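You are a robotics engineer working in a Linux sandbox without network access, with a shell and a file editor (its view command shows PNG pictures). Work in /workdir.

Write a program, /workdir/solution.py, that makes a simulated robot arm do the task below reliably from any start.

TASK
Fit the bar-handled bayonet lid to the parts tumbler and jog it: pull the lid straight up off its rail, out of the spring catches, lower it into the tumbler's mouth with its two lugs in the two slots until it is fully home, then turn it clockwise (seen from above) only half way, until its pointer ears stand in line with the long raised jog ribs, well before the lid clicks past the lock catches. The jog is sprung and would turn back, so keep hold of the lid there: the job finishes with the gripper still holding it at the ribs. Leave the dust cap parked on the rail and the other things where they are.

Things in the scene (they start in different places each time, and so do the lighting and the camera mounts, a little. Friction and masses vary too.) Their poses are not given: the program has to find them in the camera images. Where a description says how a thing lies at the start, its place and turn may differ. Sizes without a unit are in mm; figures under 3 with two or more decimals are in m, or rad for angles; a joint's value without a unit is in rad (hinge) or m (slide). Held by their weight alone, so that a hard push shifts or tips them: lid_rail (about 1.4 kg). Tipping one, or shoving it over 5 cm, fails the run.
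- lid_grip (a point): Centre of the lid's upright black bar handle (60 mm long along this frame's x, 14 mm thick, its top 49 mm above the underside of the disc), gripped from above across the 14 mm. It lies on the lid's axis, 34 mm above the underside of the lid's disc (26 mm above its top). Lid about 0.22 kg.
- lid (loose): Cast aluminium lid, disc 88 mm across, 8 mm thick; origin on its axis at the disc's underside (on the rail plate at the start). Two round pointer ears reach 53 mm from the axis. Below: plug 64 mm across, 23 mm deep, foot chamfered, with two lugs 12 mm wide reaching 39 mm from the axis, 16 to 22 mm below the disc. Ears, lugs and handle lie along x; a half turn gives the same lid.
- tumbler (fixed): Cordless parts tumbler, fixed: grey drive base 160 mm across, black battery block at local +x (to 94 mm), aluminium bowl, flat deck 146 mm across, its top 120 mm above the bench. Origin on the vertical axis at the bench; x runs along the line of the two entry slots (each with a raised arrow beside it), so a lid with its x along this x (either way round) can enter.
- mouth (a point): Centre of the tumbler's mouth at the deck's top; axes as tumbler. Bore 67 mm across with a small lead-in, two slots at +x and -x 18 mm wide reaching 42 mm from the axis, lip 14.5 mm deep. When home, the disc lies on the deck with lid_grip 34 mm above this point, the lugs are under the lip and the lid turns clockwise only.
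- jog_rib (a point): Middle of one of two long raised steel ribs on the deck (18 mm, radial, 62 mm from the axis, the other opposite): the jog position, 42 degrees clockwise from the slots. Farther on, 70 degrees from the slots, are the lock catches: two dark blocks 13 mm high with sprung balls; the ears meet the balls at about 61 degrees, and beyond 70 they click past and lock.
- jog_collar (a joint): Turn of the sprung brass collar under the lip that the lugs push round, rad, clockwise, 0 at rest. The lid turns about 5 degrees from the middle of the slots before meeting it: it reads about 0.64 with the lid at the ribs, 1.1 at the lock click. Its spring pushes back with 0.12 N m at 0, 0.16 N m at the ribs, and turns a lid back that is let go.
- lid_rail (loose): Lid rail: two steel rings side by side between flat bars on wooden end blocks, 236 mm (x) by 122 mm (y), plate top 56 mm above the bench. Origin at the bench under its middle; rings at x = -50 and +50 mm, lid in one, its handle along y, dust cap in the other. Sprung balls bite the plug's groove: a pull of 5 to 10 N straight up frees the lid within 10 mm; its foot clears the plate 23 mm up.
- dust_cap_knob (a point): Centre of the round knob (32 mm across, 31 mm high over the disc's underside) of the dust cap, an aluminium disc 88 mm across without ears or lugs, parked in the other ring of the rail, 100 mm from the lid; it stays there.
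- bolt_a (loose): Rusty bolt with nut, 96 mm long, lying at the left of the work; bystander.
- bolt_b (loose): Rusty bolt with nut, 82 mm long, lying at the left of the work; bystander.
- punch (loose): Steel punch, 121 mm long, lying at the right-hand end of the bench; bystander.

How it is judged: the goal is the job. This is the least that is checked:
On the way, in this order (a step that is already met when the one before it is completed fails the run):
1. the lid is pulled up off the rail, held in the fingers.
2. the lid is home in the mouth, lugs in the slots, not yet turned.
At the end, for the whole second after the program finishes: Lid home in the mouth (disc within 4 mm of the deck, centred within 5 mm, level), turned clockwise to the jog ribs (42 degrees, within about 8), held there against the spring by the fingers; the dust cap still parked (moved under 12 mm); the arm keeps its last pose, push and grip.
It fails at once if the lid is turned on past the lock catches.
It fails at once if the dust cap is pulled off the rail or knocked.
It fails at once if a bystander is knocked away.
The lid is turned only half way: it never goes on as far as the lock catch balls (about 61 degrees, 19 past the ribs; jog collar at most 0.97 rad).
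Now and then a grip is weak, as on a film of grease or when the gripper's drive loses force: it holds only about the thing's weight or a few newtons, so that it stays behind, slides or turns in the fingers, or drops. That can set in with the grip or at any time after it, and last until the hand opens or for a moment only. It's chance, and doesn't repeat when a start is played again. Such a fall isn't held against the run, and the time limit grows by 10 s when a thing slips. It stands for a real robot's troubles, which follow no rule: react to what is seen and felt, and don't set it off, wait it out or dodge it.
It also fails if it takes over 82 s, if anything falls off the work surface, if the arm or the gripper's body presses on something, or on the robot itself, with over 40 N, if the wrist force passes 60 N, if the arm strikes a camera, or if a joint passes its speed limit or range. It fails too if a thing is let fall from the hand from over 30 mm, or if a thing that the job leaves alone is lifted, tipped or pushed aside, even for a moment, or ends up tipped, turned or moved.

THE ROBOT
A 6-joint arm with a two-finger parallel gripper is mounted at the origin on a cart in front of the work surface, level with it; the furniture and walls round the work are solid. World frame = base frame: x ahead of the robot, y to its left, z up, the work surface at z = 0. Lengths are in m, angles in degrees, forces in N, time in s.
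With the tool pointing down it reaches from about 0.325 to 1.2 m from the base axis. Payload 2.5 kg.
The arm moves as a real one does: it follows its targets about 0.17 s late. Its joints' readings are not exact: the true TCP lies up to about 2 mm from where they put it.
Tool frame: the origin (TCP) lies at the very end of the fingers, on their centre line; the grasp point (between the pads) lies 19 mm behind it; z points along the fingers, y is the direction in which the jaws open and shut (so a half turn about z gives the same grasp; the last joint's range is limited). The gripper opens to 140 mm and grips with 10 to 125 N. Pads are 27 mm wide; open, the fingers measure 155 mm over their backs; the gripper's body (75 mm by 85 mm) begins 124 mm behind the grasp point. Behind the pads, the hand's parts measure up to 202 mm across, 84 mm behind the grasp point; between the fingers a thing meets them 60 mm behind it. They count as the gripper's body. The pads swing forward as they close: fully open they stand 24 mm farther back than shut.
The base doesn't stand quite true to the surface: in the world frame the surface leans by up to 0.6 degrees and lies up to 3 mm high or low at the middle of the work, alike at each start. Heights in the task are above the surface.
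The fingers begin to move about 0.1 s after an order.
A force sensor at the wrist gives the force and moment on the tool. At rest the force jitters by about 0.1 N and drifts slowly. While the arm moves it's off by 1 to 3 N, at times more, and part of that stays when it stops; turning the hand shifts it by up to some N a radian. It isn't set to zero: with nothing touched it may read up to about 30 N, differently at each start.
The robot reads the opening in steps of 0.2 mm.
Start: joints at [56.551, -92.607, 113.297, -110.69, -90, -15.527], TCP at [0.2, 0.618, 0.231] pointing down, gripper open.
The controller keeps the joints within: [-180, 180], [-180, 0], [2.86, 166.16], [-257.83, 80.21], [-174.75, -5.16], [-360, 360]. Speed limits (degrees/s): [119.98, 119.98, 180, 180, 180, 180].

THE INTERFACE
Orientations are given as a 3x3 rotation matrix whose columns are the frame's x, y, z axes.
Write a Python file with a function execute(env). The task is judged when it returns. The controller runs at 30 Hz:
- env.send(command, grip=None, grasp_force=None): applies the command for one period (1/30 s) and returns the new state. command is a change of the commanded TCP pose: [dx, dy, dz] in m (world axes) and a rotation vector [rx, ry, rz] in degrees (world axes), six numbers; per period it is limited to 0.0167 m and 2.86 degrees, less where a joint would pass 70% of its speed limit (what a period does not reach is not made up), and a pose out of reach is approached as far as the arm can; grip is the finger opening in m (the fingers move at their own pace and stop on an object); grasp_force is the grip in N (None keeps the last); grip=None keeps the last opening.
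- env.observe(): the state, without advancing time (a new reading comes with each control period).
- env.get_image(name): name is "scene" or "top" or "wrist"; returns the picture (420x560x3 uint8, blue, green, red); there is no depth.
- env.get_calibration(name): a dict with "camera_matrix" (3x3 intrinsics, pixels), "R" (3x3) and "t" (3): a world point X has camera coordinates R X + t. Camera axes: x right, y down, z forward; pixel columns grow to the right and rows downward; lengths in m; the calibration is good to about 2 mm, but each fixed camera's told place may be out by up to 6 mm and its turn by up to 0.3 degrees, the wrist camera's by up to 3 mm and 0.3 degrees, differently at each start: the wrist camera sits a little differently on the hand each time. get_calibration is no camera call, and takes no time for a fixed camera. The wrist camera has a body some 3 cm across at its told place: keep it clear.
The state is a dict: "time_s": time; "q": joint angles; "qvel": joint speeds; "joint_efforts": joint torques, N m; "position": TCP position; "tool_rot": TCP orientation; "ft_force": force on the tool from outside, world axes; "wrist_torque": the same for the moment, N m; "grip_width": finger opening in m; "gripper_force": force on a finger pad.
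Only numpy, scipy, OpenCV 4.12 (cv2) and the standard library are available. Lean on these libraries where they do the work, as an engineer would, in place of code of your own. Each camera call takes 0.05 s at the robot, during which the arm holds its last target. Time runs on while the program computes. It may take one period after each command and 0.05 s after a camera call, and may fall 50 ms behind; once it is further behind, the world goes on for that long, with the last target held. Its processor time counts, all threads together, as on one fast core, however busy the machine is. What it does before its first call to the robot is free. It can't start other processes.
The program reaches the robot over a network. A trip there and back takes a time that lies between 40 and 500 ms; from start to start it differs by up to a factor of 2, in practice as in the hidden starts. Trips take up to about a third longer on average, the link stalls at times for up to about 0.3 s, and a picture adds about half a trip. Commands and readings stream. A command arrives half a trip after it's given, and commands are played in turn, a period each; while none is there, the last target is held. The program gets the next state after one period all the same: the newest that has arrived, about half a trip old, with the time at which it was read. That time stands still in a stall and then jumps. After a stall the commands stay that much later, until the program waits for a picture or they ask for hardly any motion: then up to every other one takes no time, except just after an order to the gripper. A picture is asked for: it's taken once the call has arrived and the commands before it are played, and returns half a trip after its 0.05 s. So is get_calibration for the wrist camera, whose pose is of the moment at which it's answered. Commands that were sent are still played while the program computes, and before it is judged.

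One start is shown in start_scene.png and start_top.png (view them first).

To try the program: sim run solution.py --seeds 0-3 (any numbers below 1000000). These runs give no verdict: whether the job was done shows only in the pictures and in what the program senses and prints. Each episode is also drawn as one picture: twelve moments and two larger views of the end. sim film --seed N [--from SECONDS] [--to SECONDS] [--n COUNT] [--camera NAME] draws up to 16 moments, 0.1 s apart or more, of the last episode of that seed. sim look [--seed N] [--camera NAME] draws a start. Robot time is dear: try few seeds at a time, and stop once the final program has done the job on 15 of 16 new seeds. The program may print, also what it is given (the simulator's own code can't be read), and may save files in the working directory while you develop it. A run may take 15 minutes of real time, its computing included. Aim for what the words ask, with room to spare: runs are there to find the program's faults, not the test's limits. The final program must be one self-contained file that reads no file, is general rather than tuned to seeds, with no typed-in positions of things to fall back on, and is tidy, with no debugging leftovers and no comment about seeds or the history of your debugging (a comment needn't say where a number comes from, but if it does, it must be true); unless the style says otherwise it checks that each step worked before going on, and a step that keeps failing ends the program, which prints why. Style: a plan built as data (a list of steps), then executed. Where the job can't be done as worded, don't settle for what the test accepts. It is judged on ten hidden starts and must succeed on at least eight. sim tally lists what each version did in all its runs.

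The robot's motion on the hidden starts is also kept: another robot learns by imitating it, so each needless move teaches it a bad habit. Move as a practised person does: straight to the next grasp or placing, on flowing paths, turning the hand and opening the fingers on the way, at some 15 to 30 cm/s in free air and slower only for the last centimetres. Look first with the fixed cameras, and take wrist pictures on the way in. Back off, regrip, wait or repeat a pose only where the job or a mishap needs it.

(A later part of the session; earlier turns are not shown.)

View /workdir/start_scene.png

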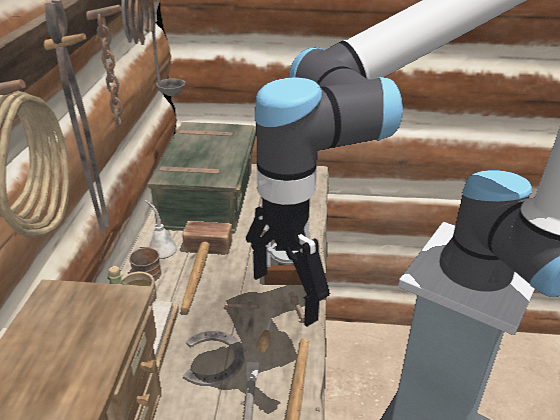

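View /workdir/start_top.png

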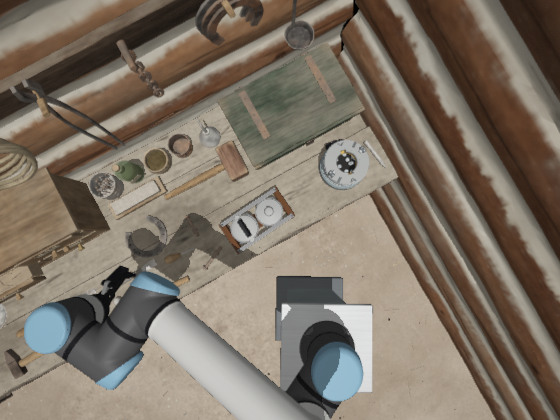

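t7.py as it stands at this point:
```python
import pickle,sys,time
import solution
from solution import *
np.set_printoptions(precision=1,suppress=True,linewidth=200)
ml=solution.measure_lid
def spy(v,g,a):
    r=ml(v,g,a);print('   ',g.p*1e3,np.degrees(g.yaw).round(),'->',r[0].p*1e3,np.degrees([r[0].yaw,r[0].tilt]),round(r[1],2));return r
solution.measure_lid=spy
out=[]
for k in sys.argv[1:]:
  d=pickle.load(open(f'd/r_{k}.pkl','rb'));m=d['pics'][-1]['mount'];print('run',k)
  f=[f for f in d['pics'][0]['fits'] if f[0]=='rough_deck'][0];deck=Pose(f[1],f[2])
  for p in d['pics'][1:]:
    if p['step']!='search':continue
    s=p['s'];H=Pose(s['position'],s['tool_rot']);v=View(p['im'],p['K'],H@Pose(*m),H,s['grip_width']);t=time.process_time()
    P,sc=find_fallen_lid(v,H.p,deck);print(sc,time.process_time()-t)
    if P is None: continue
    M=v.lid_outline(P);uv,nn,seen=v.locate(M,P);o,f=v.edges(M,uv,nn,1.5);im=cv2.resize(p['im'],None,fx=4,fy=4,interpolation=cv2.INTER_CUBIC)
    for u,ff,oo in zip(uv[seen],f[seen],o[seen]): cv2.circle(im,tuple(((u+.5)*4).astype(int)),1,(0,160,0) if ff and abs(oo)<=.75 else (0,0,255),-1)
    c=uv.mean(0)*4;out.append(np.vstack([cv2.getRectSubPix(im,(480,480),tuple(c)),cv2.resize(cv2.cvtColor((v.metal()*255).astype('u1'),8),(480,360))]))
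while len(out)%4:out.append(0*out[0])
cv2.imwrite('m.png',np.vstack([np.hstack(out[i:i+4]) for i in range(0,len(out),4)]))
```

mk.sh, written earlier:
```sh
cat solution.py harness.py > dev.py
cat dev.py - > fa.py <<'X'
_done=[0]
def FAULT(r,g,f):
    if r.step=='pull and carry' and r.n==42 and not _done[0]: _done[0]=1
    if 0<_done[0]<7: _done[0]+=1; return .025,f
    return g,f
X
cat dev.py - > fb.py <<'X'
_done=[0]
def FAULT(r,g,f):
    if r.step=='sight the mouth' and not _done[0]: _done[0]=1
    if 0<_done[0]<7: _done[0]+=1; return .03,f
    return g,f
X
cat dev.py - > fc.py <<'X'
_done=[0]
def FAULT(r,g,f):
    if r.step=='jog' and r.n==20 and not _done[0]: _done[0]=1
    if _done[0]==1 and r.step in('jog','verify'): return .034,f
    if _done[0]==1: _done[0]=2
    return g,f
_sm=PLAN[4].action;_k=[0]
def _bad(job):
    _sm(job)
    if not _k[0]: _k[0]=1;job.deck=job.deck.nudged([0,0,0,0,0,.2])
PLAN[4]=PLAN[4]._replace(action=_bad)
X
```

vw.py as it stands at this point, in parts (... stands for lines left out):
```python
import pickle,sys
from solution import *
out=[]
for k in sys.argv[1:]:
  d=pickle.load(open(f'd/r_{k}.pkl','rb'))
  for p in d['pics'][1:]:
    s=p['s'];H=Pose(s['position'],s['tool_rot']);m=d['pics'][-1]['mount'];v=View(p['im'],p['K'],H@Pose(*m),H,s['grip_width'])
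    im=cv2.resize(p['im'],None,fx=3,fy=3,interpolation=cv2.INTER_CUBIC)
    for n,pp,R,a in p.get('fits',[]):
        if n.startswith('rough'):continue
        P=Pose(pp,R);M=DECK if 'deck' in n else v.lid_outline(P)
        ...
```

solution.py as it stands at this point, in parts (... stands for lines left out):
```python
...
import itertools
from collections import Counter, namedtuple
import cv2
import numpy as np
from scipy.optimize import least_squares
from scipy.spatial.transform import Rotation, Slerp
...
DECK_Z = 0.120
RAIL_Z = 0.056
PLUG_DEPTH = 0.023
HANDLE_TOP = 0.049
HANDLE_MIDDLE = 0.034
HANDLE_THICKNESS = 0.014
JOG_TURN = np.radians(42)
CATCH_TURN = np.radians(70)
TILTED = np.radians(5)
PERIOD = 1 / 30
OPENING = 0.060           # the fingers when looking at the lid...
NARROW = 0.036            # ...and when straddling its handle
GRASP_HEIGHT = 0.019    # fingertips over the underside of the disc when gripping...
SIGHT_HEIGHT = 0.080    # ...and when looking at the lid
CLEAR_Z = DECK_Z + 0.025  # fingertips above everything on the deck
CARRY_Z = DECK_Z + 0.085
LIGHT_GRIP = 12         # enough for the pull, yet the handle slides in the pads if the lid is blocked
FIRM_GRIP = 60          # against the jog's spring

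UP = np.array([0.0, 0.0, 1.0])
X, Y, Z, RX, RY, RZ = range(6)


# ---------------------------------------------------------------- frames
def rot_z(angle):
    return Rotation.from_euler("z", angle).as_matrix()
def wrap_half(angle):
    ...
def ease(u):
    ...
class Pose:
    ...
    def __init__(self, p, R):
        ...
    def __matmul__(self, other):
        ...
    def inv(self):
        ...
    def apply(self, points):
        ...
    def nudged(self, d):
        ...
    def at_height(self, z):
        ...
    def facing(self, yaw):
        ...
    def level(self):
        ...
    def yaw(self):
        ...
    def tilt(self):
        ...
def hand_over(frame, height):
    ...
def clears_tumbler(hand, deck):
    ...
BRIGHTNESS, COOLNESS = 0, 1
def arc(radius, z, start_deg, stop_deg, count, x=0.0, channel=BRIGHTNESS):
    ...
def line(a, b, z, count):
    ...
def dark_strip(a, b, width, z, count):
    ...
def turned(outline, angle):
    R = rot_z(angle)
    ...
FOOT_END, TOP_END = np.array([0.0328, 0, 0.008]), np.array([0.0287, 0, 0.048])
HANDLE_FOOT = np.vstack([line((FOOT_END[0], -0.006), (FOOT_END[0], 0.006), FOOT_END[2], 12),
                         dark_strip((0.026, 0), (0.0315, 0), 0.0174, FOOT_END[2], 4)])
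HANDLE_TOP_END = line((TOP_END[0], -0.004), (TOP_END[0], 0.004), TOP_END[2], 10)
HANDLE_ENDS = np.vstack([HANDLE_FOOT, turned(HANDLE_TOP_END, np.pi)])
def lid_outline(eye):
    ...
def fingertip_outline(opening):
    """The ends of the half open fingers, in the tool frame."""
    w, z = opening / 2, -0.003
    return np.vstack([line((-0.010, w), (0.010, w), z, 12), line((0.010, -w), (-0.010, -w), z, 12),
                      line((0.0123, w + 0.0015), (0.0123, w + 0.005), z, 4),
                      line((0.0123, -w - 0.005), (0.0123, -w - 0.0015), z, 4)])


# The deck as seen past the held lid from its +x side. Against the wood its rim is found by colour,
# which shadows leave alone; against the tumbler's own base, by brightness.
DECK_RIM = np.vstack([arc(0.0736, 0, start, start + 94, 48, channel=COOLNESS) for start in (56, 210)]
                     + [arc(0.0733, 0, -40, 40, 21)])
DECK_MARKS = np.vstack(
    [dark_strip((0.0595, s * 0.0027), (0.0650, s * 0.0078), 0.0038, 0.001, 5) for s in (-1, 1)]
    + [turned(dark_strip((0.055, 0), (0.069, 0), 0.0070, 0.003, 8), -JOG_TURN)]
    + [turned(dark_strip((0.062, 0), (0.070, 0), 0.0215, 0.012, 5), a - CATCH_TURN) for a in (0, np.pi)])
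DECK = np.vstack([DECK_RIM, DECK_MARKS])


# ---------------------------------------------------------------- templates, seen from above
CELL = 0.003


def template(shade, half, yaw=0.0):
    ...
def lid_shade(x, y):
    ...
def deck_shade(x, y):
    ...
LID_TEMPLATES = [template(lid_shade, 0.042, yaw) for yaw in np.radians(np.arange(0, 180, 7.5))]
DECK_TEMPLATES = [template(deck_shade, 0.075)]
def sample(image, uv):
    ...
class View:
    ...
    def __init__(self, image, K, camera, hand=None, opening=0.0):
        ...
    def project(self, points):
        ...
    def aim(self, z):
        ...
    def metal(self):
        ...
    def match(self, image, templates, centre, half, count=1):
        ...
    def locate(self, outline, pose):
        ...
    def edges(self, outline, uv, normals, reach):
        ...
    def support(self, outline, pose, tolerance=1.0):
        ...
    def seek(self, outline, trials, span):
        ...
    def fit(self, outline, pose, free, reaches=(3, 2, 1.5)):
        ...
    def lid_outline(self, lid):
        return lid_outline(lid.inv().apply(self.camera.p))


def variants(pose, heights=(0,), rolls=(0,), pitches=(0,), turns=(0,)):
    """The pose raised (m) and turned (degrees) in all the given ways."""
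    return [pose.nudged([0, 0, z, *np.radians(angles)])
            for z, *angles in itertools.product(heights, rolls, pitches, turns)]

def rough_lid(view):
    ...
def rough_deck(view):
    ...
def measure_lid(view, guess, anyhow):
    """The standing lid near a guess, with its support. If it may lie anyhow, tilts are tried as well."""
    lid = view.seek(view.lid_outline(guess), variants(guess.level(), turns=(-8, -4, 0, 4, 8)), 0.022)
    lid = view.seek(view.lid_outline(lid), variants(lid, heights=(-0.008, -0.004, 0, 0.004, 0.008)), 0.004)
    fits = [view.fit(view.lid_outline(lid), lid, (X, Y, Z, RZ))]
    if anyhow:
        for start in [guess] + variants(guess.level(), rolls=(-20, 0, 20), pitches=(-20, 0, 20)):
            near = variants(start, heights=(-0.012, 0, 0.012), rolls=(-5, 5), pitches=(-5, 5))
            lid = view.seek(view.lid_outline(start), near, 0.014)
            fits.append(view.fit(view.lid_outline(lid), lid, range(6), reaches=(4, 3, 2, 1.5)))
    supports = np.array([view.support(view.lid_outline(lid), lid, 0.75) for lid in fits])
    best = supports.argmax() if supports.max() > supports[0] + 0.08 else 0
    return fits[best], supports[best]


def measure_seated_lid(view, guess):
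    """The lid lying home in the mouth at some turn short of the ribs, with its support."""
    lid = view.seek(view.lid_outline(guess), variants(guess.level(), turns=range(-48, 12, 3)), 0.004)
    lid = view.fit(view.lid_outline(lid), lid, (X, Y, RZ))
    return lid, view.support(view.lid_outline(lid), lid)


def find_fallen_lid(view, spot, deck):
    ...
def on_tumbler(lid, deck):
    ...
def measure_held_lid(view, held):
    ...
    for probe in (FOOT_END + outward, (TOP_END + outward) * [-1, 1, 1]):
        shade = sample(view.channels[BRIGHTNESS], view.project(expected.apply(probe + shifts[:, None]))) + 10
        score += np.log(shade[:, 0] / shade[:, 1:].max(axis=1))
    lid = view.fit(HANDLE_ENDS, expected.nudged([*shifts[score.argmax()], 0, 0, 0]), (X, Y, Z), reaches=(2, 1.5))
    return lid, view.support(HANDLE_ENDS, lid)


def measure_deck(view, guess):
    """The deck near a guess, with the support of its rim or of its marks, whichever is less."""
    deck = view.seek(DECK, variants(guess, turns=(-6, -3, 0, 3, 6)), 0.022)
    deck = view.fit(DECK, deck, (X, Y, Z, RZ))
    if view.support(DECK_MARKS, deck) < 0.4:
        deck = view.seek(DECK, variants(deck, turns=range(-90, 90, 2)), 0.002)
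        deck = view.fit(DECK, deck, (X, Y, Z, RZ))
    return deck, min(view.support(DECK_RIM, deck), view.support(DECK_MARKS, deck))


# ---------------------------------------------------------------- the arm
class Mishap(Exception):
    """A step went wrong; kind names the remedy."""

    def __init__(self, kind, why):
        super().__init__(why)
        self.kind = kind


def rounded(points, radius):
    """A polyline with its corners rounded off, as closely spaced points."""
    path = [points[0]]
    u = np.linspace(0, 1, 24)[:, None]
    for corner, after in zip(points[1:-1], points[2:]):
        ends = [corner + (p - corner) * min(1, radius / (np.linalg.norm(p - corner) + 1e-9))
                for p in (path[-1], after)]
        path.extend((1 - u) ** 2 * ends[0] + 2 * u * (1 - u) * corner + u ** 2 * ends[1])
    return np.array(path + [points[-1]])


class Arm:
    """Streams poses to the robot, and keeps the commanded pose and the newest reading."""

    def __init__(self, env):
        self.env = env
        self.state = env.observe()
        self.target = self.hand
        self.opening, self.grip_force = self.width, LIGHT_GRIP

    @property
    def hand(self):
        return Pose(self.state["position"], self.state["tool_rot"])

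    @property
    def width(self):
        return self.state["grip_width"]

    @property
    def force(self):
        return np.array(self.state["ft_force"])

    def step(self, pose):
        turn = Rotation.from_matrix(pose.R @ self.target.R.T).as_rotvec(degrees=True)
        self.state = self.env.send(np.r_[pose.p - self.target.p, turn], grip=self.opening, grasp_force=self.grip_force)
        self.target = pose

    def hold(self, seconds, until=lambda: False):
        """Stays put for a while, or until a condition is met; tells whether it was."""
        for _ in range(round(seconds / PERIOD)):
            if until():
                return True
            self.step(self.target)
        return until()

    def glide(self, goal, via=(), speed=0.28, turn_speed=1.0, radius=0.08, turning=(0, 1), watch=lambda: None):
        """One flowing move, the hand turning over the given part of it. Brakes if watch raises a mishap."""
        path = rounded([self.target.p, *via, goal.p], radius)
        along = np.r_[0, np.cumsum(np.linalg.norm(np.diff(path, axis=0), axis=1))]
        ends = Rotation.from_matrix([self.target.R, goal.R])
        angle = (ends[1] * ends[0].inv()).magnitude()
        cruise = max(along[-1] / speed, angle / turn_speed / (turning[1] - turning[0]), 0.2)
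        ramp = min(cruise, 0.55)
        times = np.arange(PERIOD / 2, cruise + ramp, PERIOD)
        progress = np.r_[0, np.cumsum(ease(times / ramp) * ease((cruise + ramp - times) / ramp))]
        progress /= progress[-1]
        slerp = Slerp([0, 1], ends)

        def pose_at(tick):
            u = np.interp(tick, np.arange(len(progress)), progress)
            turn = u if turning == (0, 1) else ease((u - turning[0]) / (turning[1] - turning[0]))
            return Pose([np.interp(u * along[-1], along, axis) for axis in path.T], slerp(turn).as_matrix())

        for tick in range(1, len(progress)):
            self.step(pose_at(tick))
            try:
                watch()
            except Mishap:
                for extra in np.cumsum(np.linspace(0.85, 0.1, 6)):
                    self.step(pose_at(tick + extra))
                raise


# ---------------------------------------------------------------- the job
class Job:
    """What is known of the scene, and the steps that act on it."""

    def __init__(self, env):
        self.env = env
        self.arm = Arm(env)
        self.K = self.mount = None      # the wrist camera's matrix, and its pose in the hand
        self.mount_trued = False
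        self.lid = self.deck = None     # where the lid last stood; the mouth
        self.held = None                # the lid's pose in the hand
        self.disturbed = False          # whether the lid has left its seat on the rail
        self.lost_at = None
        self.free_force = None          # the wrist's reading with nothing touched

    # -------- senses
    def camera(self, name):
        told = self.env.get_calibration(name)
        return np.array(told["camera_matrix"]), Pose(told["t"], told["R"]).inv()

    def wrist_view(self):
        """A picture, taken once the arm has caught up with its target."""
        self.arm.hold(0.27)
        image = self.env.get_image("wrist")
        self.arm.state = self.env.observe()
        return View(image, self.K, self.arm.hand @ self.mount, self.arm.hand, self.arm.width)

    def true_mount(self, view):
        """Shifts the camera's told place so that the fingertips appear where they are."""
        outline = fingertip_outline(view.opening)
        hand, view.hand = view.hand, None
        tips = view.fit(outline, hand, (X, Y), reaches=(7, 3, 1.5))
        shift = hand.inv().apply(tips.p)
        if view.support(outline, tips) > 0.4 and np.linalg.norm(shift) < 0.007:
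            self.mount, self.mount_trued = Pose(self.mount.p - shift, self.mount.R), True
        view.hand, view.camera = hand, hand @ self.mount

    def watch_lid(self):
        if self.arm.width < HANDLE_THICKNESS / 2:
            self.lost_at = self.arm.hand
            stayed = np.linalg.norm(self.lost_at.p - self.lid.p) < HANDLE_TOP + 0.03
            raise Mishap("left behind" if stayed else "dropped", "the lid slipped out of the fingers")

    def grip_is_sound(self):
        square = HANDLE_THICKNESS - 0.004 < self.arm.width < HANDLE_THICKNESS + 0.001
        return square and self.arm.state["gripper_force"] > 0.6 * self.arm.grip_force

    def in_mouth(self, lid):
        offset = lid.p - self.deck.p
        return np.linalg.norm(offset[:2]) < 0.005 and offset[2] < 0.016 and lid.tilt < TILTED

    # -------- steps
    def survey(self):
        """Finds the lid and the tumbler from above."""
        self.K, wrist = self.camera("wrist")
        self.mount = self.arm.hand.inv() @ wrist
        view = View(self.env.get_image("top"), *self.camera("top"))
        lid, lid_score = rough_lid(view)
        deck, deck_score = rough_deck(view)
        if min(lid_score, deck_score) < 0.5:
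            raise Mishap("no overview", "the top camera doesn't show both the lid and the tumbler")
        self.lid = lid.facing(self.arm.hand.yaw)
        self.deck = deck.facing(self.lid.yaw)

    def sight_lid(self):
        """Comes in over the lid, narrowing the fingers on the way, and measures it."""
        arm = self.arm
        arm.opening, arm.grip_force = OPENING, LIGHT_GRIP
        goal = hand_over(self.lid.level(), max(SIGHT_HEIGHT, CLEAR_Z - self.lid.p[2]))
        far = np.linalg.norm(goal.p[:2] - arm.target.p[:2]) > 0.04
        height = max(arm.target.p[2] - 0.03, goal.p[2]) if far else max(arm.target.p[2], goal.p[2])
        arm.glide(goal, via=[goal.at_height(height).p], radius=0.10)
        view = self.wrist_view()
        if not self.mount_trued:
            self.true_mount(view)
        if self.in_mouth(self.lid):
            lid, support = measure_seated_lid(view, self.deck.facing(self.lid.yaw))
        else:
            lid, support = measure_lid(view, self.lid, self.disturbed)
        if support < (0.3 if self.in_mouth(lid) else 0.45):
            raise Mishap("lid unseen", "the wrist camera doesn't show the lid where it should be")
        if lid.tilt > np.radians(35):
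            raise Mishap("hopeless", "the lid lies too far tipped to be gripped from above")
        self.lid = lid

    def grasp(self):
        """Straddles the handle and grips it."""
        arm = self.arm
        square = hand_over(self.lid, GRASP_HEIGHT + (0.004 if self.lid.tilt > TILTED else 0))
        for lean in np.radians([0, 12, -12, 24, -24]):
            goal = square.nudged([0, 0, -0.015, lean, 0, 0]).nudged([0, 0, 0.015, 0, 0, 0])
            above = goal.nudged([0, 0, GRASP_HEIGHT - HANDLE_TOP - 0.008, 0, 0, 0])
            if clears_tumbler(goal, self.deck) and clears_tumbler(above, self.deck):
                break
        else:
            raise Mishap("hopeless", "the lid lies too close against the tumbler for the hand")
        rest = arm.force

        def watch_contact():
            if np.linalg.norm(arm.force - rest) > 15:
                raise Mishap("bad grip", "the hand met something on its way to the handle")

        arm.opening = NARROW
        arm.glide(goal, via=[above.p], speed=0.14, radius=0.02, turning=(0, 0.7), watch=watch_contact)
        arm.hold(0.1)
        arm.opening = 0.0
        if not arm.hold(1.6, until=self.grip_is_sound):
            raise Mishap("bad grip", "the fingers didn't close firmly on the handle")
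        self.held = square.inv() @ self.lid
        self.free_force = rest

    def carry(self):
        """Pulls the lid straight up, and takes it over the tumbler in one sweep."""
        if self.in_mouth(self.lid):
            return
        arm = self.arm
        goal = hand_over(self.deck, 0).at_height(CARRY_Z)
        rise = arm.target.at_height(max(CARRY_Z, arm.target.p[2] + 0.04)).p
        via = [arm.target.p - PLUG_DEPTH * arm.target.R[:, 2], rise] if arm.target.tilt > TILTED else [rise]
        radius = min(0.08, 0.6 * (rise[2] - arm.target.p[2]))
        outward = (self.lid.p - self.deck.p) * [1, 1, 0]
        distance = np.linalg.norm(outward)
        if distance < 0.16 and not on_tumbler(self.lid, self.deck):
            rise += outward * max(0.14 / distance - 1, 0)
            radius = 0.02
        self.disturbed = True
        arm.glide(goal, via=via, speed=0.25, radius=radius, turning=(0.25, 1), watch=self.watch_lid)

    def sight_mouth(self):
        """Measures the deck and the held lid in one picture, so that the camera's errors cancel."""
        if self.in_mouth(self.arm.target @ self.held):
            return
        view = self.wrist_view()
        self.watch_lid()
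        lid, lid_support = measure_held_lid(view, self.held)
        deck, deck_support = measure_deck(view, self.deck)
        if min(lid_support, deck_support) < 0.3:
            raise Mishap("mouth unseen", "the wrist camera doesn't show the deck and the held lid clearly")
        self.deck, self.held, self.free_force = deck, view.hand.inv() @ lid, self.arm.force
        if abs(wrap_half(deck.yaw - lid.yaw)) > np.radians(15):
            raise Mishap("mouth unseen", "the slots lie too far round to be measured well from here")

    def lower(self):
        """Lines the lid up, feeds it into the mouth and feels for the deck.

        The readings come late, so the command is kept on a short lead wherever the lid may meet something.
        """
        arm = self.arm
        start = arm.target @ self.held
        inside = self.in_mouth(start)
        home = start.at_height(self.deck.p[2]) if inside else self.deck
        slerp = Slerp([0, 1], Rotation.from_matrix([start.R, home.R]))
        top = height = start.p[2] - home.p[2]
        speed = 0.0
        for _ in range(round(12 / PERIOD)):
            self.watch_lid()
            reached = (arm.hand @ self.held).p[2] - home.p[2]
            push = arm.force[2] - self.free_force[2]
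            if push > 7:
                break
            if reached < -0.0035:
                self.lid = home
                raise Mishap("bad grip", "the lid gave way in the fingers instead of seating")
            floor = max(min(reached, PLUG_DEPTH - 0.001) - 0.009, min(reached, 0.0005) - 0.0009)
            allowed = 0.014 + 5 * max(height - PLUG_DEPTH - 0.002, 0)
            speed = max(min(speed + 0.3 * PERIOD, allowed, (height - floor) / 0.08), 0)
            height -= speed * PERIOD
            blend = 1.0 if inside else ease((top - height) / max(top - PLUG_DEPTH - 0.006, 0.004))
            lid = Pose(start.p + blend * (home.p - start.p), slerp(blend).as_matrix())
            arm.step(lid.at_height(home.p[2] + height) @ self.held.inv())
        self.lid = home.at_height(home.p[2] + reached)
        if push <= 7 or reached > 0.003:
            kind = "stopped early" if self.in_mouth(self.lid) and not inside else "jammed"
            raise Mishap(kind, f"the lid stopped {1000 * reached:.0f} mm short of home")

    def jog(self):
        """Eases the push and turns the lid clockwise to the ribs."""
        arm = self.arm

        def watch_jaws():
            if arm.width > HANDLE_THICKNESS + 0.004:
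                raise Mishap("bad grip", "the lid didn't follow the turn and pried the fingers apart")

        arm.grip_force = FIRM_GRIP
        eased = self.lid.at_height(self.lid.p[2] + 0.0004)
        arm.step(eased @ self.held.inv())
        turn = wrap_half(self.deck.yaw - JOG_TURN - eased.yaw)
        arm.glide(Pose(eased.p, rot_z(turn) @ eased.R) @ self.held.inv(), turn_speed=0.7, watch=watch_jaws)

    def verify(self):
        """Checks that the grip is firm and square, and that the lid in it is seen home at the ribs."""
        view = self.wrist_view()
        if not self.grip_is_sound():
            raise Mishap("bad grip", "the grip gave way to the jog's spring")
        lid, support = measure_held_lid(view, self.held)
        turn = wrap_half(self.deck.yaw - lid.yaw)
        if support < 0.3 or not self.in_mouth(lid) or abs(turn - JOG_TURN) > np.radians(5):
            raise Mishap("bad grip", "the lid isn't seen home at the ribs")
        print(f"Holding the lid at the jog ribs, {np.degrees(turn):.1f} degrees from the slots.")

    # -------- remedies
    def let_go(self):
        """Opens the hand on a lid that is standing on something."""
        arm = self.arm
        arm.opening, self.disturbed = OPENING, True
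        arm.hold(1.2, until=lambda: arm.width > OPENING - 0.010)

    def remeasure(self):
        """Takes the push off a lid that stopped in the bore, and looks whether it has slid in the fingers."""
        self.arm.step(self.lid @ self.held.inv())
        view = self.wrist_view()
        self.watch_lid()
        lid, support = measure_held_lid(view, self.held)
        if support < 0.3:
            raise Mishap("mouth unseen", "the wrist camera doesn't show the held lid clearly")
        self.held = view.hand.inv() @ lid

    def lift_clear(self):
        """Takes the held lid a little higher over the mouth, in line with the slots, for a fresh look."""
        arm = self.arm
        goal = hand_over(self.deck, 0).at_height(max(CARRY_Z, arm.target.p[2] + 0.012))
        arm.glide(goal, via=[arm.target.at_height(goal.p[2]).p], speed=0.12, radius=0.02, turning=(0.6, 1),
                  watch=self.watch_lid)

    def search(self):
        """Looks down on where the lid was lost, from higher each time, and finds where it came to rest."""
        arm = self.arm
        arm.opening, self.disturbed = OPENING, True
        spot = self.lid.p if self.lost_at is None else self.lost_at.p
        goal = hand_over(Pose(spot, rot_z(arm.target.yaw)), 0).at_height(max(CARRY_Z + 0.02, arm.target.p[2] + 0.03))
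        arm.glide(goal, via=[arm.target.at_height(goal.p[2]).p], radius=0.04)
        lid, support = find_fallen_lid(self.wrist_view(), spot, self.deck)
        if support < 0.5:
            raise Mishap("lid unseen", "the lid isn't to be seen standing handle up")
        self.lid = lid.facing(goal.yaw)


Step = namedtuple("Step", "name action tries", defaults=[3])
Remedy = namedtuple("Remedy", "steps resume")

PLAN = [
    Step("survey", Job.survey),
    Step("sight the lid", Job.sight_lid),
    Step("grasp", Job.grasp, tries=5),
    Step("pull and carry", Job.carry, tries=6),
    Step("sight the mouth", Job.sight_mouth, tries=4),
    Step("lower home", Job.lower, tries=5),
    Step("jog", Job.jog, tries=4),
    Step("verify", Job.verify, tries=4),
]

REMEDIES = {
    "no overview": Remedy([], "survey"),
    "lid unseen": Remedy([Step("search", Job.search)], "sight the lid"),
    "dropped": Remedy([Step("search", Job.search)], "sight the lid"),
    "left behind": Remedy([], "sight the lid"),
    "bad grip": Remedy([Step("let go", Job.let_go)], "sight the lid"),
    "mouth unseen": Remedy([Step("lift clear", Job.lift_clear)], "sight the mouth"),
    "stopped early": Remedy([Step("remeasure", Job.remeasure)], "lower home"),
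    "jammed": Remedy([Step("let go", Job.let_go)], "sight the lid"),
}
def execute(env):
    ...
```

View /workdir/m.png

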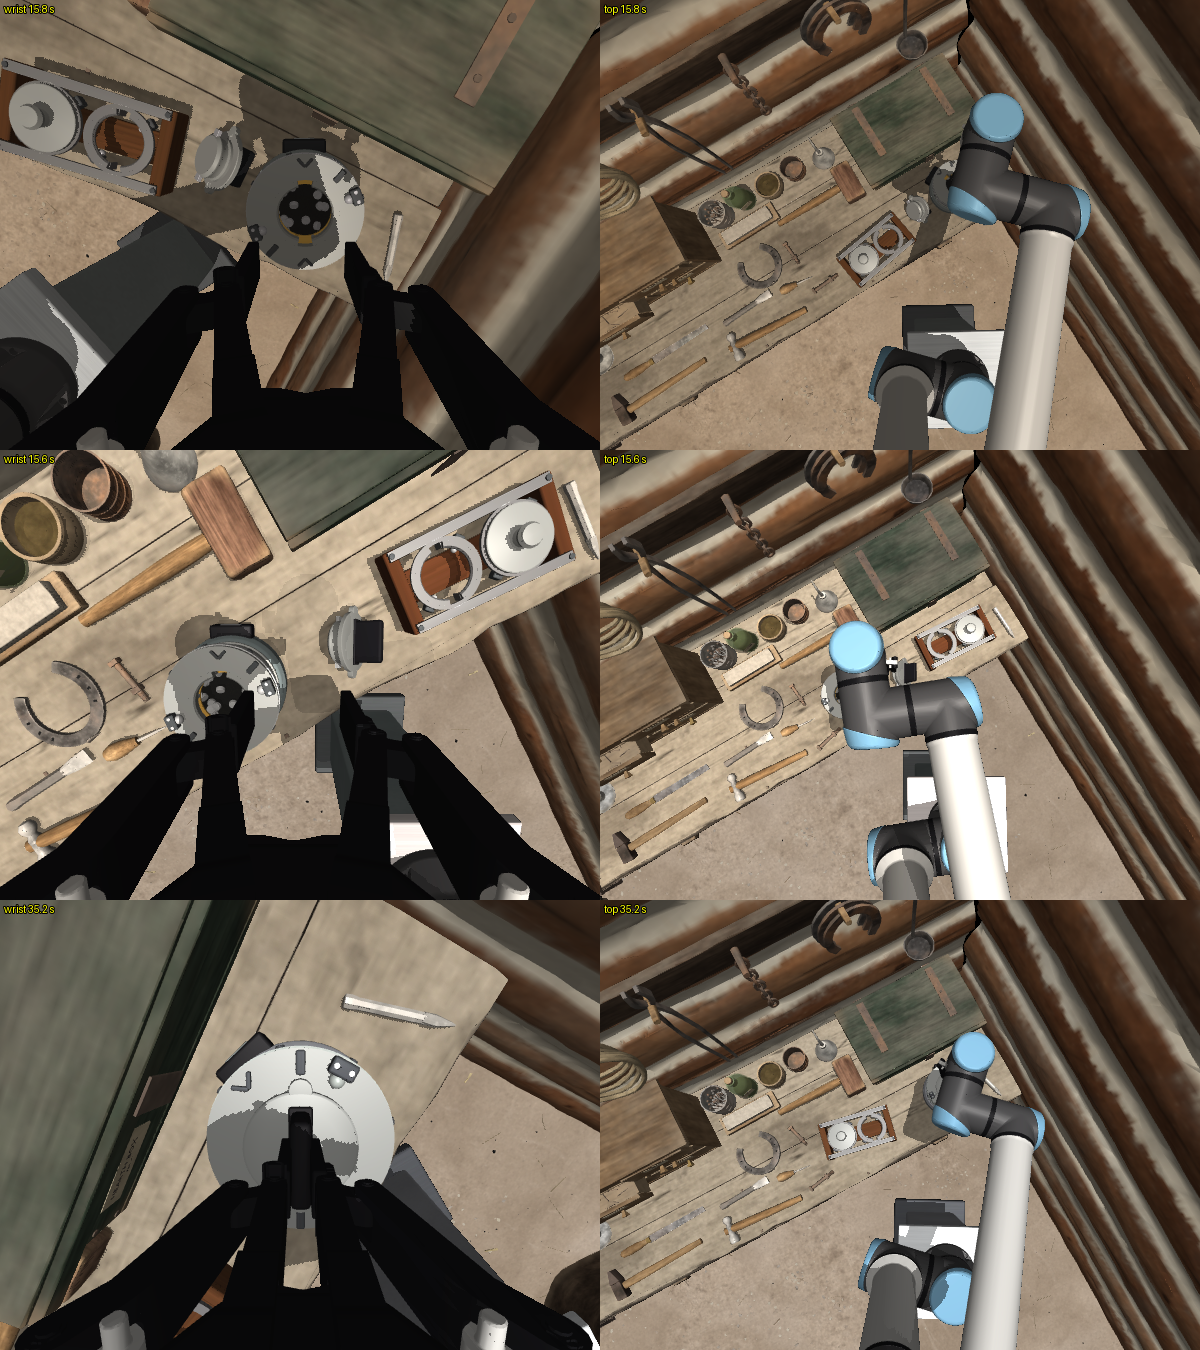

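```bash
cd /workdir; python3 - <<'E'
s=open('solution.py').read()
def rep(a,b,n=1):
    global s
    assert s.count(a)==n,a
    s=s.replace(a,b)
rep("if reached < -0.0035:","if reached < -0.0045:")
rep("(turning[1] - turning[0]), 0.2)","(turning[1] - turning[0]),\n                     np.sqrt(2.5 * along[-1]), 0.2)")
rep('''        return lid_outline(lid.inv().apply(self.camera.p))
''','''        return lid_outline(lid.inv().apply(self.camera.p))

    def lid_support(self, lid):
        """The support of the whole lid or of its handle alone, whichever is less."""
        outline = self.lid_outline(lid)
        handle = outline[np.hypot(outline[:, 0], outline[:, 1]) < 0.040]
        return min(self.support(outline, lid, 0.75), self.support(handle, lid, 1.5))
''')
rep("view.support(view.lid_outline(lid), lid, 0.75)","view.lid_support(lid)")
rep("view.support(view.lid_outline(lid), lid)","view.lid_support(lid)")
rep('''        if self.arm.width < HANDLE_THICKNESS / 2:
            self.lost_at = self.arm.hand
            stayed = np.linalg.norm(self.lost_at.p - self.lid.p) < HANDLE_TOP + 0.03
            raise Mishap("left behind" if stayed else "dropped", "the lid slipped out of the fingers")
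''','''        if self.arm.width < HANDLE_THICKNESS / 2:
            stayed = np.linalg.norm(self.last_felt - self.lid.p) < HANDLE_TOP + 0.025
            raise Mishap("left behind" if stayed else "dropped", "the lid slipped out of the fingers")
        self.last_felt = self.arm.hand.p
''')
rep("        self.lost_at = None\n","        self.last_felt = None           # where the hand last had the lid\n")
rep("spot = self.lid.p if self.lost_at is None else self.lost_at.p","spot = self.lid.p if self.last_felt is None else self.last_felt")
rep("        self.free_force = rest\n","        self.free_force, self.last_felt = rest, goal.p\n")
rep('''        self.lid = home.at_height(home.p[2] + reached)
''','''        if reached > PLUG_DEPTH + 0.004:
            raise Mishap("blocked", "the lid met something above the deck")
        self.lid = home.at_height(home.p[2] + reached)
''')
rep('''    "stopped early": Remedy''','''    "blocked": Remedy([Step("lift clear", Job.lift_clear)], "sight the mouth"),
    "stopped early": Remedy''')
rep("if push > 7:","if push > CONTACT:");rep("if push <= 7 or","if push <= CONTACT or")
rep("FIRM_GRIP = 60          # against the jog's spring\n","FIRM_GRIP = 60          # against the jog's spring\nCONTACT = 7             # the upward push that tells the lid has met something\n")
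open('solution.py','w').write(s)
E
sh mk.sh; python3 t7.py 6 8 9 | grep -v '^  '; sim run dev.py --seeds 16-19 | grep -v -e drawn -e rough; sed -n '/^class Job/,$p' solution.py
```

```text
run 6
0.8761904761904762 0.465454947
0.8347826086956521 0.49652784299999997
0.8292682926829268 0.503646066
run 8
0.5853658536585366 0.585998504
0.5120481927710844 0.8593878970000004
0.5903614457831325 0.7458854500000003
run 9
0.967741935483871 0.7766634689999998
seed 16: ran (17.59 s, 0.13 s of it while the program computed)
  peaks (forces smoothed over 0.04 s; joint_speed as a share of its limit): {'wrist_N': 30.78, 'joint_speed': 0.28}
  printed:
      0.0 survey w=139.9 g=0 F=[ 4.3 -1.2  4.7] Tz=0.09 
          measure_lid [478.4 184.6  56.6] yaw 43.6 tilt 0.0 0.91
      4.7 sight the lid w=60.0 g=0 F=[ 3.6 -1.1  4.7] Tz=0.11 mount [ 7.590e+01 -1.000e-01 -2.247e+02] True
      6.5 grasp w=13.5 g=13 F=[-0.1 -0.2 -0.5] Tz=0.11 
      8.7 pull and carry w=13.5 g=13 F=[ 1.   0.2 -2.4] Tz=0.11 
          measure_held_lid [640.3 -70.5 185.3] yaw 22.0 tilt 0.0 1.0
          measure_deck [645.5 -64.3 123. ] yaw 21.1 tilt 0.0 0.92
      9.6 sight the mouth w=13.5 g=13 F=[0. 0. 0.] Tz=0.10 held [-0.6  0.5 19.6]
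      13.5 lower home w=13.5 g=14 F=[-6.5  0.7  7.8] Tz=0.11 contact at -0.69 rub [-1.7 -0.8 -0.5]
      15.1 jog w=11.7 g=59 F=[-7.4  4.4  8. ] Tz=0.34 
          measure_held_lid [645.2 -63.8 122.5] yaw -20.9 tilt 0.0 1.0
    Holding the lid at the jog ribs, 42.0 degrees from the slots.
      16.1 verify w=11.7 g=59 F=[-7.9  3.7  8. ] Tz=0.33 
    saved 18
seed 17: ran (19.25 s, 0.12 s of it while the program computed)
  peaks (forces smoothed over 0.04 s; joint_speed as a share of its limit): {'wrist_N': 20.84, 'joint_speed': 0.27}
  printed:
      0.0 survey w=139.9 g=0 F=[ 9.9  1.4 -3.3] Tz=0.25 
          measure_lid [633.4 -44.9  58.1] yaw 35.2 tilt 0.0 0.94
      5.4 sight the lid w=60.0 g=0 F=[10.2  1.4 -3.2] Tz=0.38 mount [ 7.250e+01  1.000e-01 -2.246e+02] True
      7.2 grasp w=13.5 g=14 F=[ 1.3 -1.6  0.4] Tz=0.39 
      10.0 pull and carry w=13.5 g=14 F=[-1.2  1.1 -2.1] Tz=0.39 
          measure_held_lid [414.  359.1 185.9] yaw 22.0 tilt 0.0 1.0
          measure_deck [422.4 356.9 120.4] yaw 22.3 tilt 0.0 0.89
      11.0 sight the mouth w=13.5 g=14 F=[0. 0. 0.] Tz=0.39 held [-0.8  0.9 18.8]
      15.1 lower home w=13.5 g=15 F=[-2.  -1.2  7.4] Tz=0.40 contact at -0.91 rub [-0.1 -0.1  0. ]
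      16.8 jog w=11.7 g=59 F=[-1.3 -4.6  5.2] Tz=0.55 
          measure_held_lid [422.4 356.7 119.6] yaw -19.7 tilt 0.0 1.0
    Holding the lid at the jog ribs, 42.0 degrees from the slots.
      17.7 verify w=11.7 g=59 F=[-1.8 -4.6  5.7] Tz=0.49 
    saved 20
seed 18: ran (17.04 s, 0.12 s of it while the program computed)
  peaks (forces smoothed over 0.04 s; joint_speed as a share of its limit): {'wrist_N': 35.3, 'joint_speed': 0.24}
  printed:
      0.0 survey w=139.9 g=0 F=[-4.2 -7.1  0.6] Tz=0.18 
          measure_lid [420.  375.8  53.9] yaw 34.0 tilt 0.0 0.94
      3.8 sight the lid w=60.0 g=0 F=[-4.1 -7.   0.6] Tz=0.26 mount [  76.2   -1.7 -224.6] True
      5.7 grasp w=13.5 g=13 F=[-1.1 -0.7  4. ] Tz=0.28 
      8.2 pull and carry w=13.5 g=12 F=[ 0.6  1.  -1.3] Tz=0.25 
          measure_held_lid [579.7  32.9 186.6] yaw 2.0 tilt 0.0 1.0
          measure_deck [583.5  25.7 122.4] yaw 2.6 tilt 0.0 0.76
      9.1 sight the mouth w=13.5 g=12 F=[0. 0. 0.] Tz=0.24 held [-0.8 -0.3 18.2]
      13.0 lower home w=13.5 g=13 F=[-6.7  0.5  7.3] Tz=0.23 contact at -0.77 rub [-1.6  0.1 -0.3]
      14.7 jog w=11.9 g=59 F=[-4.5 -1.7  4. ] Tz=0.38 
          measure_held_lid [583.7  25.1 122.5] yaw -39.4 tilt 0.0 1.0
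    Holding the lid at the jog ribs, 42.0 degrees from the slots.
      15.6 verify w=11.9 g=59 F=[-3.  -3.3  3.7] Tz=0.31 
    saved 17
seed 19: ran (16.52 s, 0.13 s of it while the program computed)
  peaks (forces smoothed over 0.04 s; joint_speed as a share of its limit): {'wrist_N': 28.82, 'joint_speed': 0.24}
  printed:
      0.0 survey w=139.9 g=0 F=[-3.2 -8.   8.3] Tz=0.06 
          measure_lid [425.5 356.   53.1] yaw 32.7 tilt 0.0 0.94
      3.6 sight the lid w=60.0 g=0 F=[-3.  -8.   8.3] Tz=0.12 mount [  74.4    0.5 -224.6] True
      5.3 grasp w=13.5 g=13 F=[-0.2 -0.3  3.1] Tz=0.13 
      7.9 pull and carry w=13.5 g=13 F=[-1.3 -0.4 -2.4] Tz=0.14 
          measure_held_lid [597.7   5.  185.5] yaw 2.0 tilt 0.0 1.0
          measure_deck [599.9  -1.1 121. ] yaw 1.1 tilt 0.0 0.91
      8.7 sight the mouth w=13.5 g=13 F=[0. 0. 0.] Tz=0.14 held [-1.4 -0.2 19.3]
      12.6 lower home w=13.5 g=13 F=[-6.8  0.8  8. ] Tz=0.12 contact at -1.32 rub [-1.4  0.1 -0.5]
      14.2 jog w=11.9 g=59 F=[-3.4 -1.8  3.1] Tz=0.31 
          measure_held_lid [599.4  -1.4 119.8] yaw -40.9 tilt 0.0 1.0
    Holding the lid at the jog ribs, 42.0 degrees from the slots.
      15.0 verify w=11.9 g=59 F=[-3.8 -2.4  3.6] Tz=0.31 
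    saved 19
4 run
class Job:
    """What is known of the scene, and the steps that act on it."""

    def __init__(self, env):
        self.env = env
        self.arm = Arm(env)
        self.K = self.mount = None      # the wrist camera's matrix, and its pose in the hand
        self.mount_trued = False
        self.lid = self.deck = None     # where the lid last stood; the mouth
        self.held = None                # the lid's pose in the hand
        self.disturbed = False          # whether the lid has left its seat on the rail
        self.last_felt = None           # where the hand last had the lid
        self.free_force = None          # the wrist's reading with nothing touched

    # -------- senses
    def camera(self, name):
        told = self.env.get_calibration(name)
        return np.array(told["camera_matrix"]), Pose(told["t"], told["R"]).inv()

    def wrist_view(self):
        """A picture, taken once the arm has caught up with its target."""
        self.arm.hold(0.27)
        image = self.env.get_image("wrist")
        self.arm.state = self.env.observe()
        return View(image, self.K, self.arm.hand @ self.mount, self.arm.hand, self.arm.width)

    def true_mount(self, view):
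        """Shifts the camera's told place so that the fingertips appear where they are."""
        outline = fingertip_outline(view.opening)
        hand, view.hand = view.hand, None
        tips = view.fit(outline, hand, (X, Y), reaches=(7, 3, 1.5))
        shift = hand.inv().apply(tips.p)
        if view.support(outline, tips) > 0.4 and np.linalg.norm(shift) < 0.007:
            self.mount, self.mount_trued = Pose(self.mount.p - shift, self.mount.R), True
        view.hand, view.camera = hand, hand @ self.mount

    def watch_lid(self):
        if self.arm.width < HANDLE_THICKNESS / 2:
            stayed = np.linalg.norm(self.last_felt - self.lid.p) < HANDLE_TOP + 0.025
            raise Mishap("left behind" if stayed else "dropped", "the lid slipped out of the fingers")
        self.last_felt = self.arm.hand.p

    def grip_is_sound(self):
        square = HANDLE_THICKNESS - 0.004 < self.arm.width < HANDLE_THICKNESS + 0.001
        return square and self.arm.state["gripper_force"] > 0.6 * self.arm.grip_force

    def in_mouth(self, lid):
        offset = lid.p - self.deck.p
        return np.linalg.norm(offset[:2]) < 0.005 and offset[2] < 0.016 and lid.tilt < TILTED

    # -------- steps
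    def survey(self):
        """Finds the lid and the tumbler from above."""
        self.K, wrist = self.camera("wrist")
        self.mount = self.arm.hand.inv() @ wrist
        view = View(self.env.get_image("top"), *self.camera("top"))
        lid, lid_score = rough_lid(view)
        deck, deck_score = rough_deck(view)
        if min(lid_score, deck_score) < 0.5:
            raise Mishap("no overview", "the top camera doesn't show both the lid and the tumbler")
        self.lid = lid.facing(self.arm.hand.yaw)
        self.deck = deck.facing(self.lid.yaw)

    def sight_lid(self):
        """Comes in over the lid, narrowing the fingers on the way, and measures it."""
        arm = self.arm
        arm.opening, arm.grip_force = OPENING, LIGHT_GRIP
        goal = hand_over(self.lid.level(), max(SIGHT_HEIGHT, CLEAR_Z - self.lid.p[2]))
        far = np.linalg.norm(goal.p[:2] - arm.target.p[:2]) > 0.04
        height = max(arm.target.p[2] - 0.03, goal.p[2]) if far else max(arm.target.p[2], goal.p[2])
        arm.glide(goal, via=[goal.at_height(height).p], radius=0.10)
        view = self.wrist_view()
        if not self.mount_trued:
            self.true_mount(view)
        if self.in_mouth(self.lid):
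            lid, support = measure_seated_lid(view, self.deck.facing(self.lid.yaw))
        else:
            lid, support = measure_lid(view, self.lid, self.disturbed)
        if support < (0.3 if self.in_mouth(lid) else 0.45):
            raise Mishap("lid unseen", "the wrist camera doesn't show the lid where it should be")
        if lid.tilt > np.radians(35):
            raise Mishap("hopeless", "the lid lies too far tipped to be gripped from above")
        self.lid = lid

    def grasp(self):
        """Straddles the handle and grips it."""
        arm = self.arm
        square = hand_over(self.lid, GRASP_HEIGHT + (0.004 if self.lid.tilt > TILTED else 0))
        for lean in np.radians([0, 12, -12, 24, -24]):
            goal = square.nudged([0, 0, -0.015, lean, 0, 0]).nudged([0, 0, 0.015, 0, 0, 0])
            above = goal.nudged([0, 0, GRASP_HEIGHT - HANDLE_TOP - 0.008, 0, 0, 0])
            if clears_tumbler(goal, self.deck) and clears_tumbler(above, self.deck):
                break
        else:
            raise Mishap("hopeless", "the lid lies too close against the tumbler for the hand")
        rest = arm.force

        def watch_contact():
            if np.linalg.norm(arm.force - rest) > 15:
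                raise Mishap("bad grip", "the hand met something on its way to the handle")

        arm.opening = NARROW
        arm.glide(goal, via=[above.p], speed=0.14, radius=0.02, turning=(0, 0.7), watch=watch_contact)
        arm.hold(0.1)
        arm.opening = 0.0
        if not arm.hold(1.6, until=self.grip_is_sound):
            raise Mishap("bad grip", "the fingers didn't close firmly on the handle")
        self.held = square.inv() @ self.lid
        self.free_force, self.last_felt = rest, goal.p

    def carry(self):
        """Pulls the lid straight up, and takes it over the tumbler in one sweep."""
        if self.in_mouth(self.lid):
            return
        arm = self.arm
        goal = hand_over(self.deck, 0).at_height(CARRY_Z)
        rise = arm.target.at_height(max(CARRY_Z, arm.target.p[2] + 0.04)).p
        via = [arm.target.p - PLUG_DEPTH * arm.target.R[:, 2], rise] if arm.target.tilt > TILTED else [rise]
        radius = min(0.08, 0.6 * (rise[2] - arm.target.p[2]))
        outward = (self.lid.p - self.deck.p) * [1, 1, 0]
        distance = np.linalg.norm(outward)
        if distance < 0.16 and not on_tumbler(self.lid, self.deck):
            rise += outward * max(0.14 / distance - 1, 0)
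            radius = 0.02
        self.disturbed = True
        arm.glide(goal, via=via, speed=0.25, radius=radius, turning=(0.25, 1), watch=self.watch_lid)

    def sight_mouth(self):
        """Measures the deck and the held lid in one picture, so that the camera's errors cancel."""
        if self.in_mouth(self.arm.target @ self.held):
            return
        view = self.wrist_view()
        self.watch_lid()
        lid, lid_support = measure_held_lid(view, self.held)
        deck, deck_support = measure_deck(view, self.deck)
        if min(lid_support, deck_support) < 0.3:
            raise Mishap("mouth unseen", "the wrist camera doesn't show the deck and the held lid clearly")
        self.deck, self.held, self.free_force = deck, view.hand.inv() @ lid, self.arm.force
        if abs(wrap_half(deck.yaw - lid.yaw)) > np.radians(15):
            raise Mishap("mouth unseen", "the slots lie too far round to be measured well from here")

    def lower(self):
        """Lines the lid up, feeds it into the mouth and feels for the deck.

        The readings come late, so the command is kept on a short lead wherever the lid may meet something.
        """
        arm = self.arm
        start = arm.target @ self.held
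        inside = self.in_mouth(start)
        home = start.at_height(self.deck.p[2]) if inside else self.deck
        slerp = Slerp([0, 1], Rotation.from_matrix([start.R, home.R]))
        top = height = start.p[2] - home.p[2]
        speed = 0.0
        for _ in range(round(12 / PERIOD)):
            self.watch_lid()
            reached = (arm.hand @ self.held).p[2] - home.p[2]
            push = arm.force[2] - self.free_force[2]
            if push > CONTACT:
                break
            if reached < -0.0045:
                self.lid = home
                raise Mishap("bad grip", "the lid gave way in the fingers instead of seating")
            floor = max(min(reached, PLUG_DEPTH - 0.001) - 0.009, min(reached, 0.0005) - 0.0009)
            allowed = 0.014 + 5 * max(height - PLUG_DEPTH - 0.002, 0)
            speed = max(min(speed + 0.3 * PERIOD, allowed, (height - floor) / 0.08), 0)
            height -= speed * PERIOD
            blend = 1.0 if inside else ease((top - height) / max(top - PLUG_DEPTH - 0.006, 0.004))
            lid = Pose(start.p + blend * (home.p - start.p), slerp(blend).as_matrix())
            arm.step(lid.at_height(home.p[2] + height) @ self.held.inv())
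        if reached > PLUG_DEPTH + 0.004:
            raise Mishap("blocked", "the lid met something above the deck")
        self.lid = home.at_height(home.p[2] + reached)
        if push <= CONTACT or reached > 0.003:
            kind = "stopped early" if self.in_mouth(self.lid) and not inside else "jammed"
            raise Mishap(kind, f"the lid stopped {1000 * reached:.0f} mm short of home")

    def jog(self):
        """Eases the push and turns the lid clockwise to the ribs."""
        arm = self.arm

        def watch_jaws():
            if arm.width > HANDLE_THICKNESS + 0.004:
                raise Mishap("bad grip", "the lid didn't follow the turn and pried the fingers apart")

        arm.grip_force = FIRM_GRIP
        eased = self.lid.at_height(self.lid.p[2] + 0.0004)
        arm.step(eased @ self.held.inv())
        turn = wrap_half(self.deck.yaw - JOG_TURN - eased.yaw)
        arm.glide(Pose(eased.p, rot_z(turn) @ eased.R) @ self.held.inv(), turn_speed=0.7, watch=watch_jaws)

    def verify(self):
        """Checks that the grip is firm and square, and that the lid in it is seen home at the ribs."""
        view = self.wrist_view()
        if not self.grip_is_sound():
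            raise Mishap("bad grip", "the grip gave way to the jog's spring")
        lid, support = measure_held_lid(view, self.held)
        turn = wrap_half(self.deck.yaw - lid.yaw)
        if support < 0.3 or not self.in_mouth(lid) or abs(turn - JOG_TURN) > np.radians(5):
            raise Mishap("bad grip", "the lid isn't seen home at the ribs")
        print(f"Holding the lid at the jog ribs, {np.degrees(turn):.1f} degrees from the slots.")

    # -------- remedies
    def let_go(self):
        """Opens the hand on a lid that is standing on something."""
        arm = self.arm
        arm.opening, self.disturbed = OPENING, True
        arm.hold(1.2, until=lambda: arm.width > OPENING - 0.010)

    def remeasure(self):
        """Takes the push off a lid that stopped in the bore, and looks whether it has slid in the fingers."""
        self.arm.step(self.lid @ self.held.inv())
        view = self.wrist_view()
        self.watch_lid()
        lid, support = measure_held_lid(view, self.held)
        if support < 0.3:
            raise Mishap("mouth unseen", "the wrist camera doesn't show the held lid clearly")
        self.held = view.hand.inv() @ lid

    def lift_clear(self):
        """Takes the held lid a little higher over the mouth, in line with the slots, for a fresh look."""
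        arm = self.arm
        goal = hand_over(self.deck, 0).at_height(max(CARRY_Z, arm.target.p[2] + 0.012))
        arm.glide(goal, via=[arm.target.at_height(goal.p[2]).p], speed=0.12, radius=0.02, turning=(0.6, 1),
                  watch=self.watch_lid)

    def search(self):
        """Looks down on where the lid was lost, from higher each time, and finds where it came to rest."""
        arm = self.arm
        arm.opening, self.disturbed = OPENING, True
        spot = self.lid.p if self.last_felt is None else self.last_felt
        goal = hand_over(Pose(spot, rot_z(arm.target.yaw)), 0).at_height(max(CARRY_Z + 0.02, arm.target.p[2] + 0.03))
        arm.glide(goal, via=[arm.target.at_height(goal.p[2]).p], radius=0.04)
        lid, support = find_fallen_lid(self.wrist_view(), spot, self.deck)
        if support < 0.5:
            raise Mishap("lid unseen", "the lid isn't to be seen standing handle up")
        self.lid = lid.facing(goal.yaw)


Step = namedtuple("Step", "name action tries", defaults=[3])
Remedy = namedtuple("Remedy", "steps resume")

PLAN = [
    Step("survey", Job.survey),
    Step("sight the lid", Job.sight_lid),
    Step("grasp", Job.grasp, tries=5),
    Step("pull and carry", Job.carry, tries=6),
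    Step("sight the mouth", Job.sight_mouth, tries=4),
    Step("lower home", Job.lower, tries=5),
    Step("jog", Job.jog, tries=4),
    Step("verify", Job.verify, tries=4),
]

REMEDIES = {
    "no overview": Remedy([], "survey"),
    "lid unseen": Remedy([Step("search", Job.search)], "sight the lid"),
    "dropped": Remedy([Step("search", Job.search)], "sight the lid"),
    "left behind": Remedy([], "sight the lid"),
    "bad grip": Remedy([Step("let go", Job.let_go)], "sight the lid"),
    "mouth unseen": Remedy([Step("lift clear", Job.lift_clear)], "sight the mouth"),
    "blocked": Remedy([Step("lift clear", Job.lift_clear)], "sight the mouth"),
    "stopped early": Remedy([Step("remeasure", Job.remeasure)], "lower home"),
    "jammed": Remedy([Step("let go", Job.let_go)], "sight the lid"),
}


def execute(env):
    job = Job(env)
    names = [step.name for step in PLAN]
    pending, failures = list(PLAN), Counter()
    while pending:
        step = pending.pop(0)
        try:
            step.action(job)
        except Mishap as mishap:
            failures[step.name] += 1
            print(f"Step '{step.name}' failed: {mishap}.")
            if mishap.kind not in REMEDIES or failures[step.name] >= step.tries:
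                print(f"Giving up at '{step.name}': {mishap}.")
                return
            remedy = REMEDIES[mishap.kind]
            pending = remedy.steps + PLAN[names.index(remedy.resume):]
```

```bash
cd /workdir; python3 - <<'E'
s=open('solution.py').read()
def rep(a,b,n=1):
    global s
    assert s.count(a)==n,a
    s=s.replace(a,b)
a=s.index('def measure_deck');b=s.index('# ---------------------------------------------------------------- the arm')
s=s[:a]+'''def measure_deck(view, guess):
    """The deck near a guess, with the support of its rim or of its marks, whichever is less."""
    def rim(deck):
        return turned(DECK_RIM, view.hand.yaw - deck.yaw)

    def refine(deck):
        return view.fit(np.vstack([rim(deck), DECK_MARKS]), deck, (X, Y, Z, RZ))

    deck = refine(view.seek(np.vstack([rim(guess), DECK_MARKS]), variants(guess, turns=(-6, -3, 0, 3, 6)), 0.022))
    if view.support(DECK_MARKS, deck) < 0.4:
        deck = refine(view.seek(DECK_MARKS, variants(deck, turns=range(-90, 90, 2)), 0.002))
    return deck, min(view.support(rim(deck), deck), view.support(DECK_MARKS, deck))


'''+s[b:]
rep("DECK = np.vstack([DECK_RIM, DECK_MARKS])\n","")
rep('''# The deck as seen past the held lid from its +x side. Against the wood its rim is found by colour,
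# which shadows leave alone; against the tumbler's own base, by brightness.''','''# The deck's rim, seen from +x: against the wood it is found by colour, which shadows leave alone;
# against the tumbler's own base, by brightness. The marks are the near arrow and rib, and the catches.''')
rep('''        if not self.grip_is_sound():
            raise Mishap("bad grip", "the grip gave way to the jog's spring")
        lid, support = measure_held_lid(view, self.held)
''','''        if not self.grip_is_sound():
            raise Mishap("bad grip", "the grip gave way to the jog's spring")
        deck, deck_support = measure_deck(view, self.deck)
        if deck_support > 0.5:
            self.deck = deck
        lid, support = measure_held_lid(view, self.held)
''')
rep("min(reached, 0.0005) - 0.0009","min(reached, 0.0002) - 0.0007")
open('solution.py','w').write(s)
E
cat > t8.py <<'E'
import pickle,sys
from solution import *
np.set_printoptions(precision=1,suppress=True,linewidth=200)
for k in (2,3,4,5,9,13,14,17,18,19,20):
  d=pickle.load(open(f'd/r_{k}.pkl','rb'));m=d['pics'][-1]['mount'];o=[]
  for i,p in enumerate(d['pics'][1:]):
    s=p['s'];H=Pose(s['position'],s['tool_rot']);v=View(p['im'],p['K'],H@Pose(*m),H,s['grip_width'])
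    if i==0:
        f=p['fits'][-1];L=Pose(f[1],f[2]);M=v.lid_outline(L);D=v.fit(M[np.hypot(M[:,0],M[:,1])>.04],L,(X,Y,Z));E=v.fit(HANDLE_ENDS,D,(X,Y,Z));o+=['ends-disc',(D.inv()@E).p*1e3]
    if p['step']=='sight the mouth':
      for f in p.get('fits',[]):
        if f[0]=='measure_deck':
            D,sc=measure_deck(v,Pose(*f[3][0]));o+=['deck',(D.p-f[1])*1e3,round(sc,2)]
    if p['step']=='verify':
        D2,sc=measure_deck(v,D);L,_=measure_held_lid(v,hand_over(Pose([0,0,0],np.eye(3)),.019).inv());o+=['ver',(L.p-D2.p)*1e3,round(np.degrees(D2.yaw-L.yaw),1),round(sc,2)]
  print(k,*o)
E
python3 t8.py
```

```text
2 ends-disc [-0.2  0.1 -1.3] deck [-0.1 -0.  -0.7] 0.93 ver [0.8 0.4 0.8] 42.3 0.93
3 ends-disc [ 0. -0. -0.] deck [-0.1 -0.1 -0.9] 0.91 ver [-1.2  1.8 -0.2] 42.2 0.99
4 ends-disc [0.6 0.2 2.4] deck [-0.1 -0.  -0.9] 0.89 ver [0.2 0.1 0.1] 42.2 0.96
5 ends-disc [ 0.3 -0.   1. ] deck [-0.1  0.  -0.7] 0.84 deck [-0.1  0.  -0.9] 0.92 ver [0.2 0.7 1.1] 42.1 0.89
9 ends-disc [-0.7 -0.2 -0.8] deck [-0.  -0.1 -0.2] 0.87 ver [-0.3  0.6  0.5] 42.0 0.96
13 ends-disc [-0.2 -0.1 -0.6] deck [ 0. -0. -0.] 0.93 deck [-0.1  0.   0. ] 0.91 ver [-2.9  1.9  0.3] 42.2 0.91
14 ends-disc [-0.2 -0.1 -0.1] deck [ 0.  -0.   0.1] 0.94 deck [-0.   0.  -0.2] 0.9 ver [-0.1  0.7  0.6] 42.4 0.96
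17 ends-disc [-0.1  0.2 -0.6] deck [-0.   0.  -0.2] 0.75 ver [ 0.7  0.3 -0.5] 42.6 0.75
18 ends-disc [ 0.2  0.  -0.2] deck [ 0.  -0.  -0.1] 0.92 ver [0.5 0.3 0.1] 42.2 0.91
19 ends-disc [-0.6  0.1 -1.3] deck [-0. -0. -0.] 0.93 ver [ 0.2  0.6 -0.6] 42.5 0.85
20 ends-disc [-0.1  0.  -0.3] deck [-0.  -0.  -0.1] 0.87 ver [ 0.1  0.9 -0.3] 42.2 0.93
```

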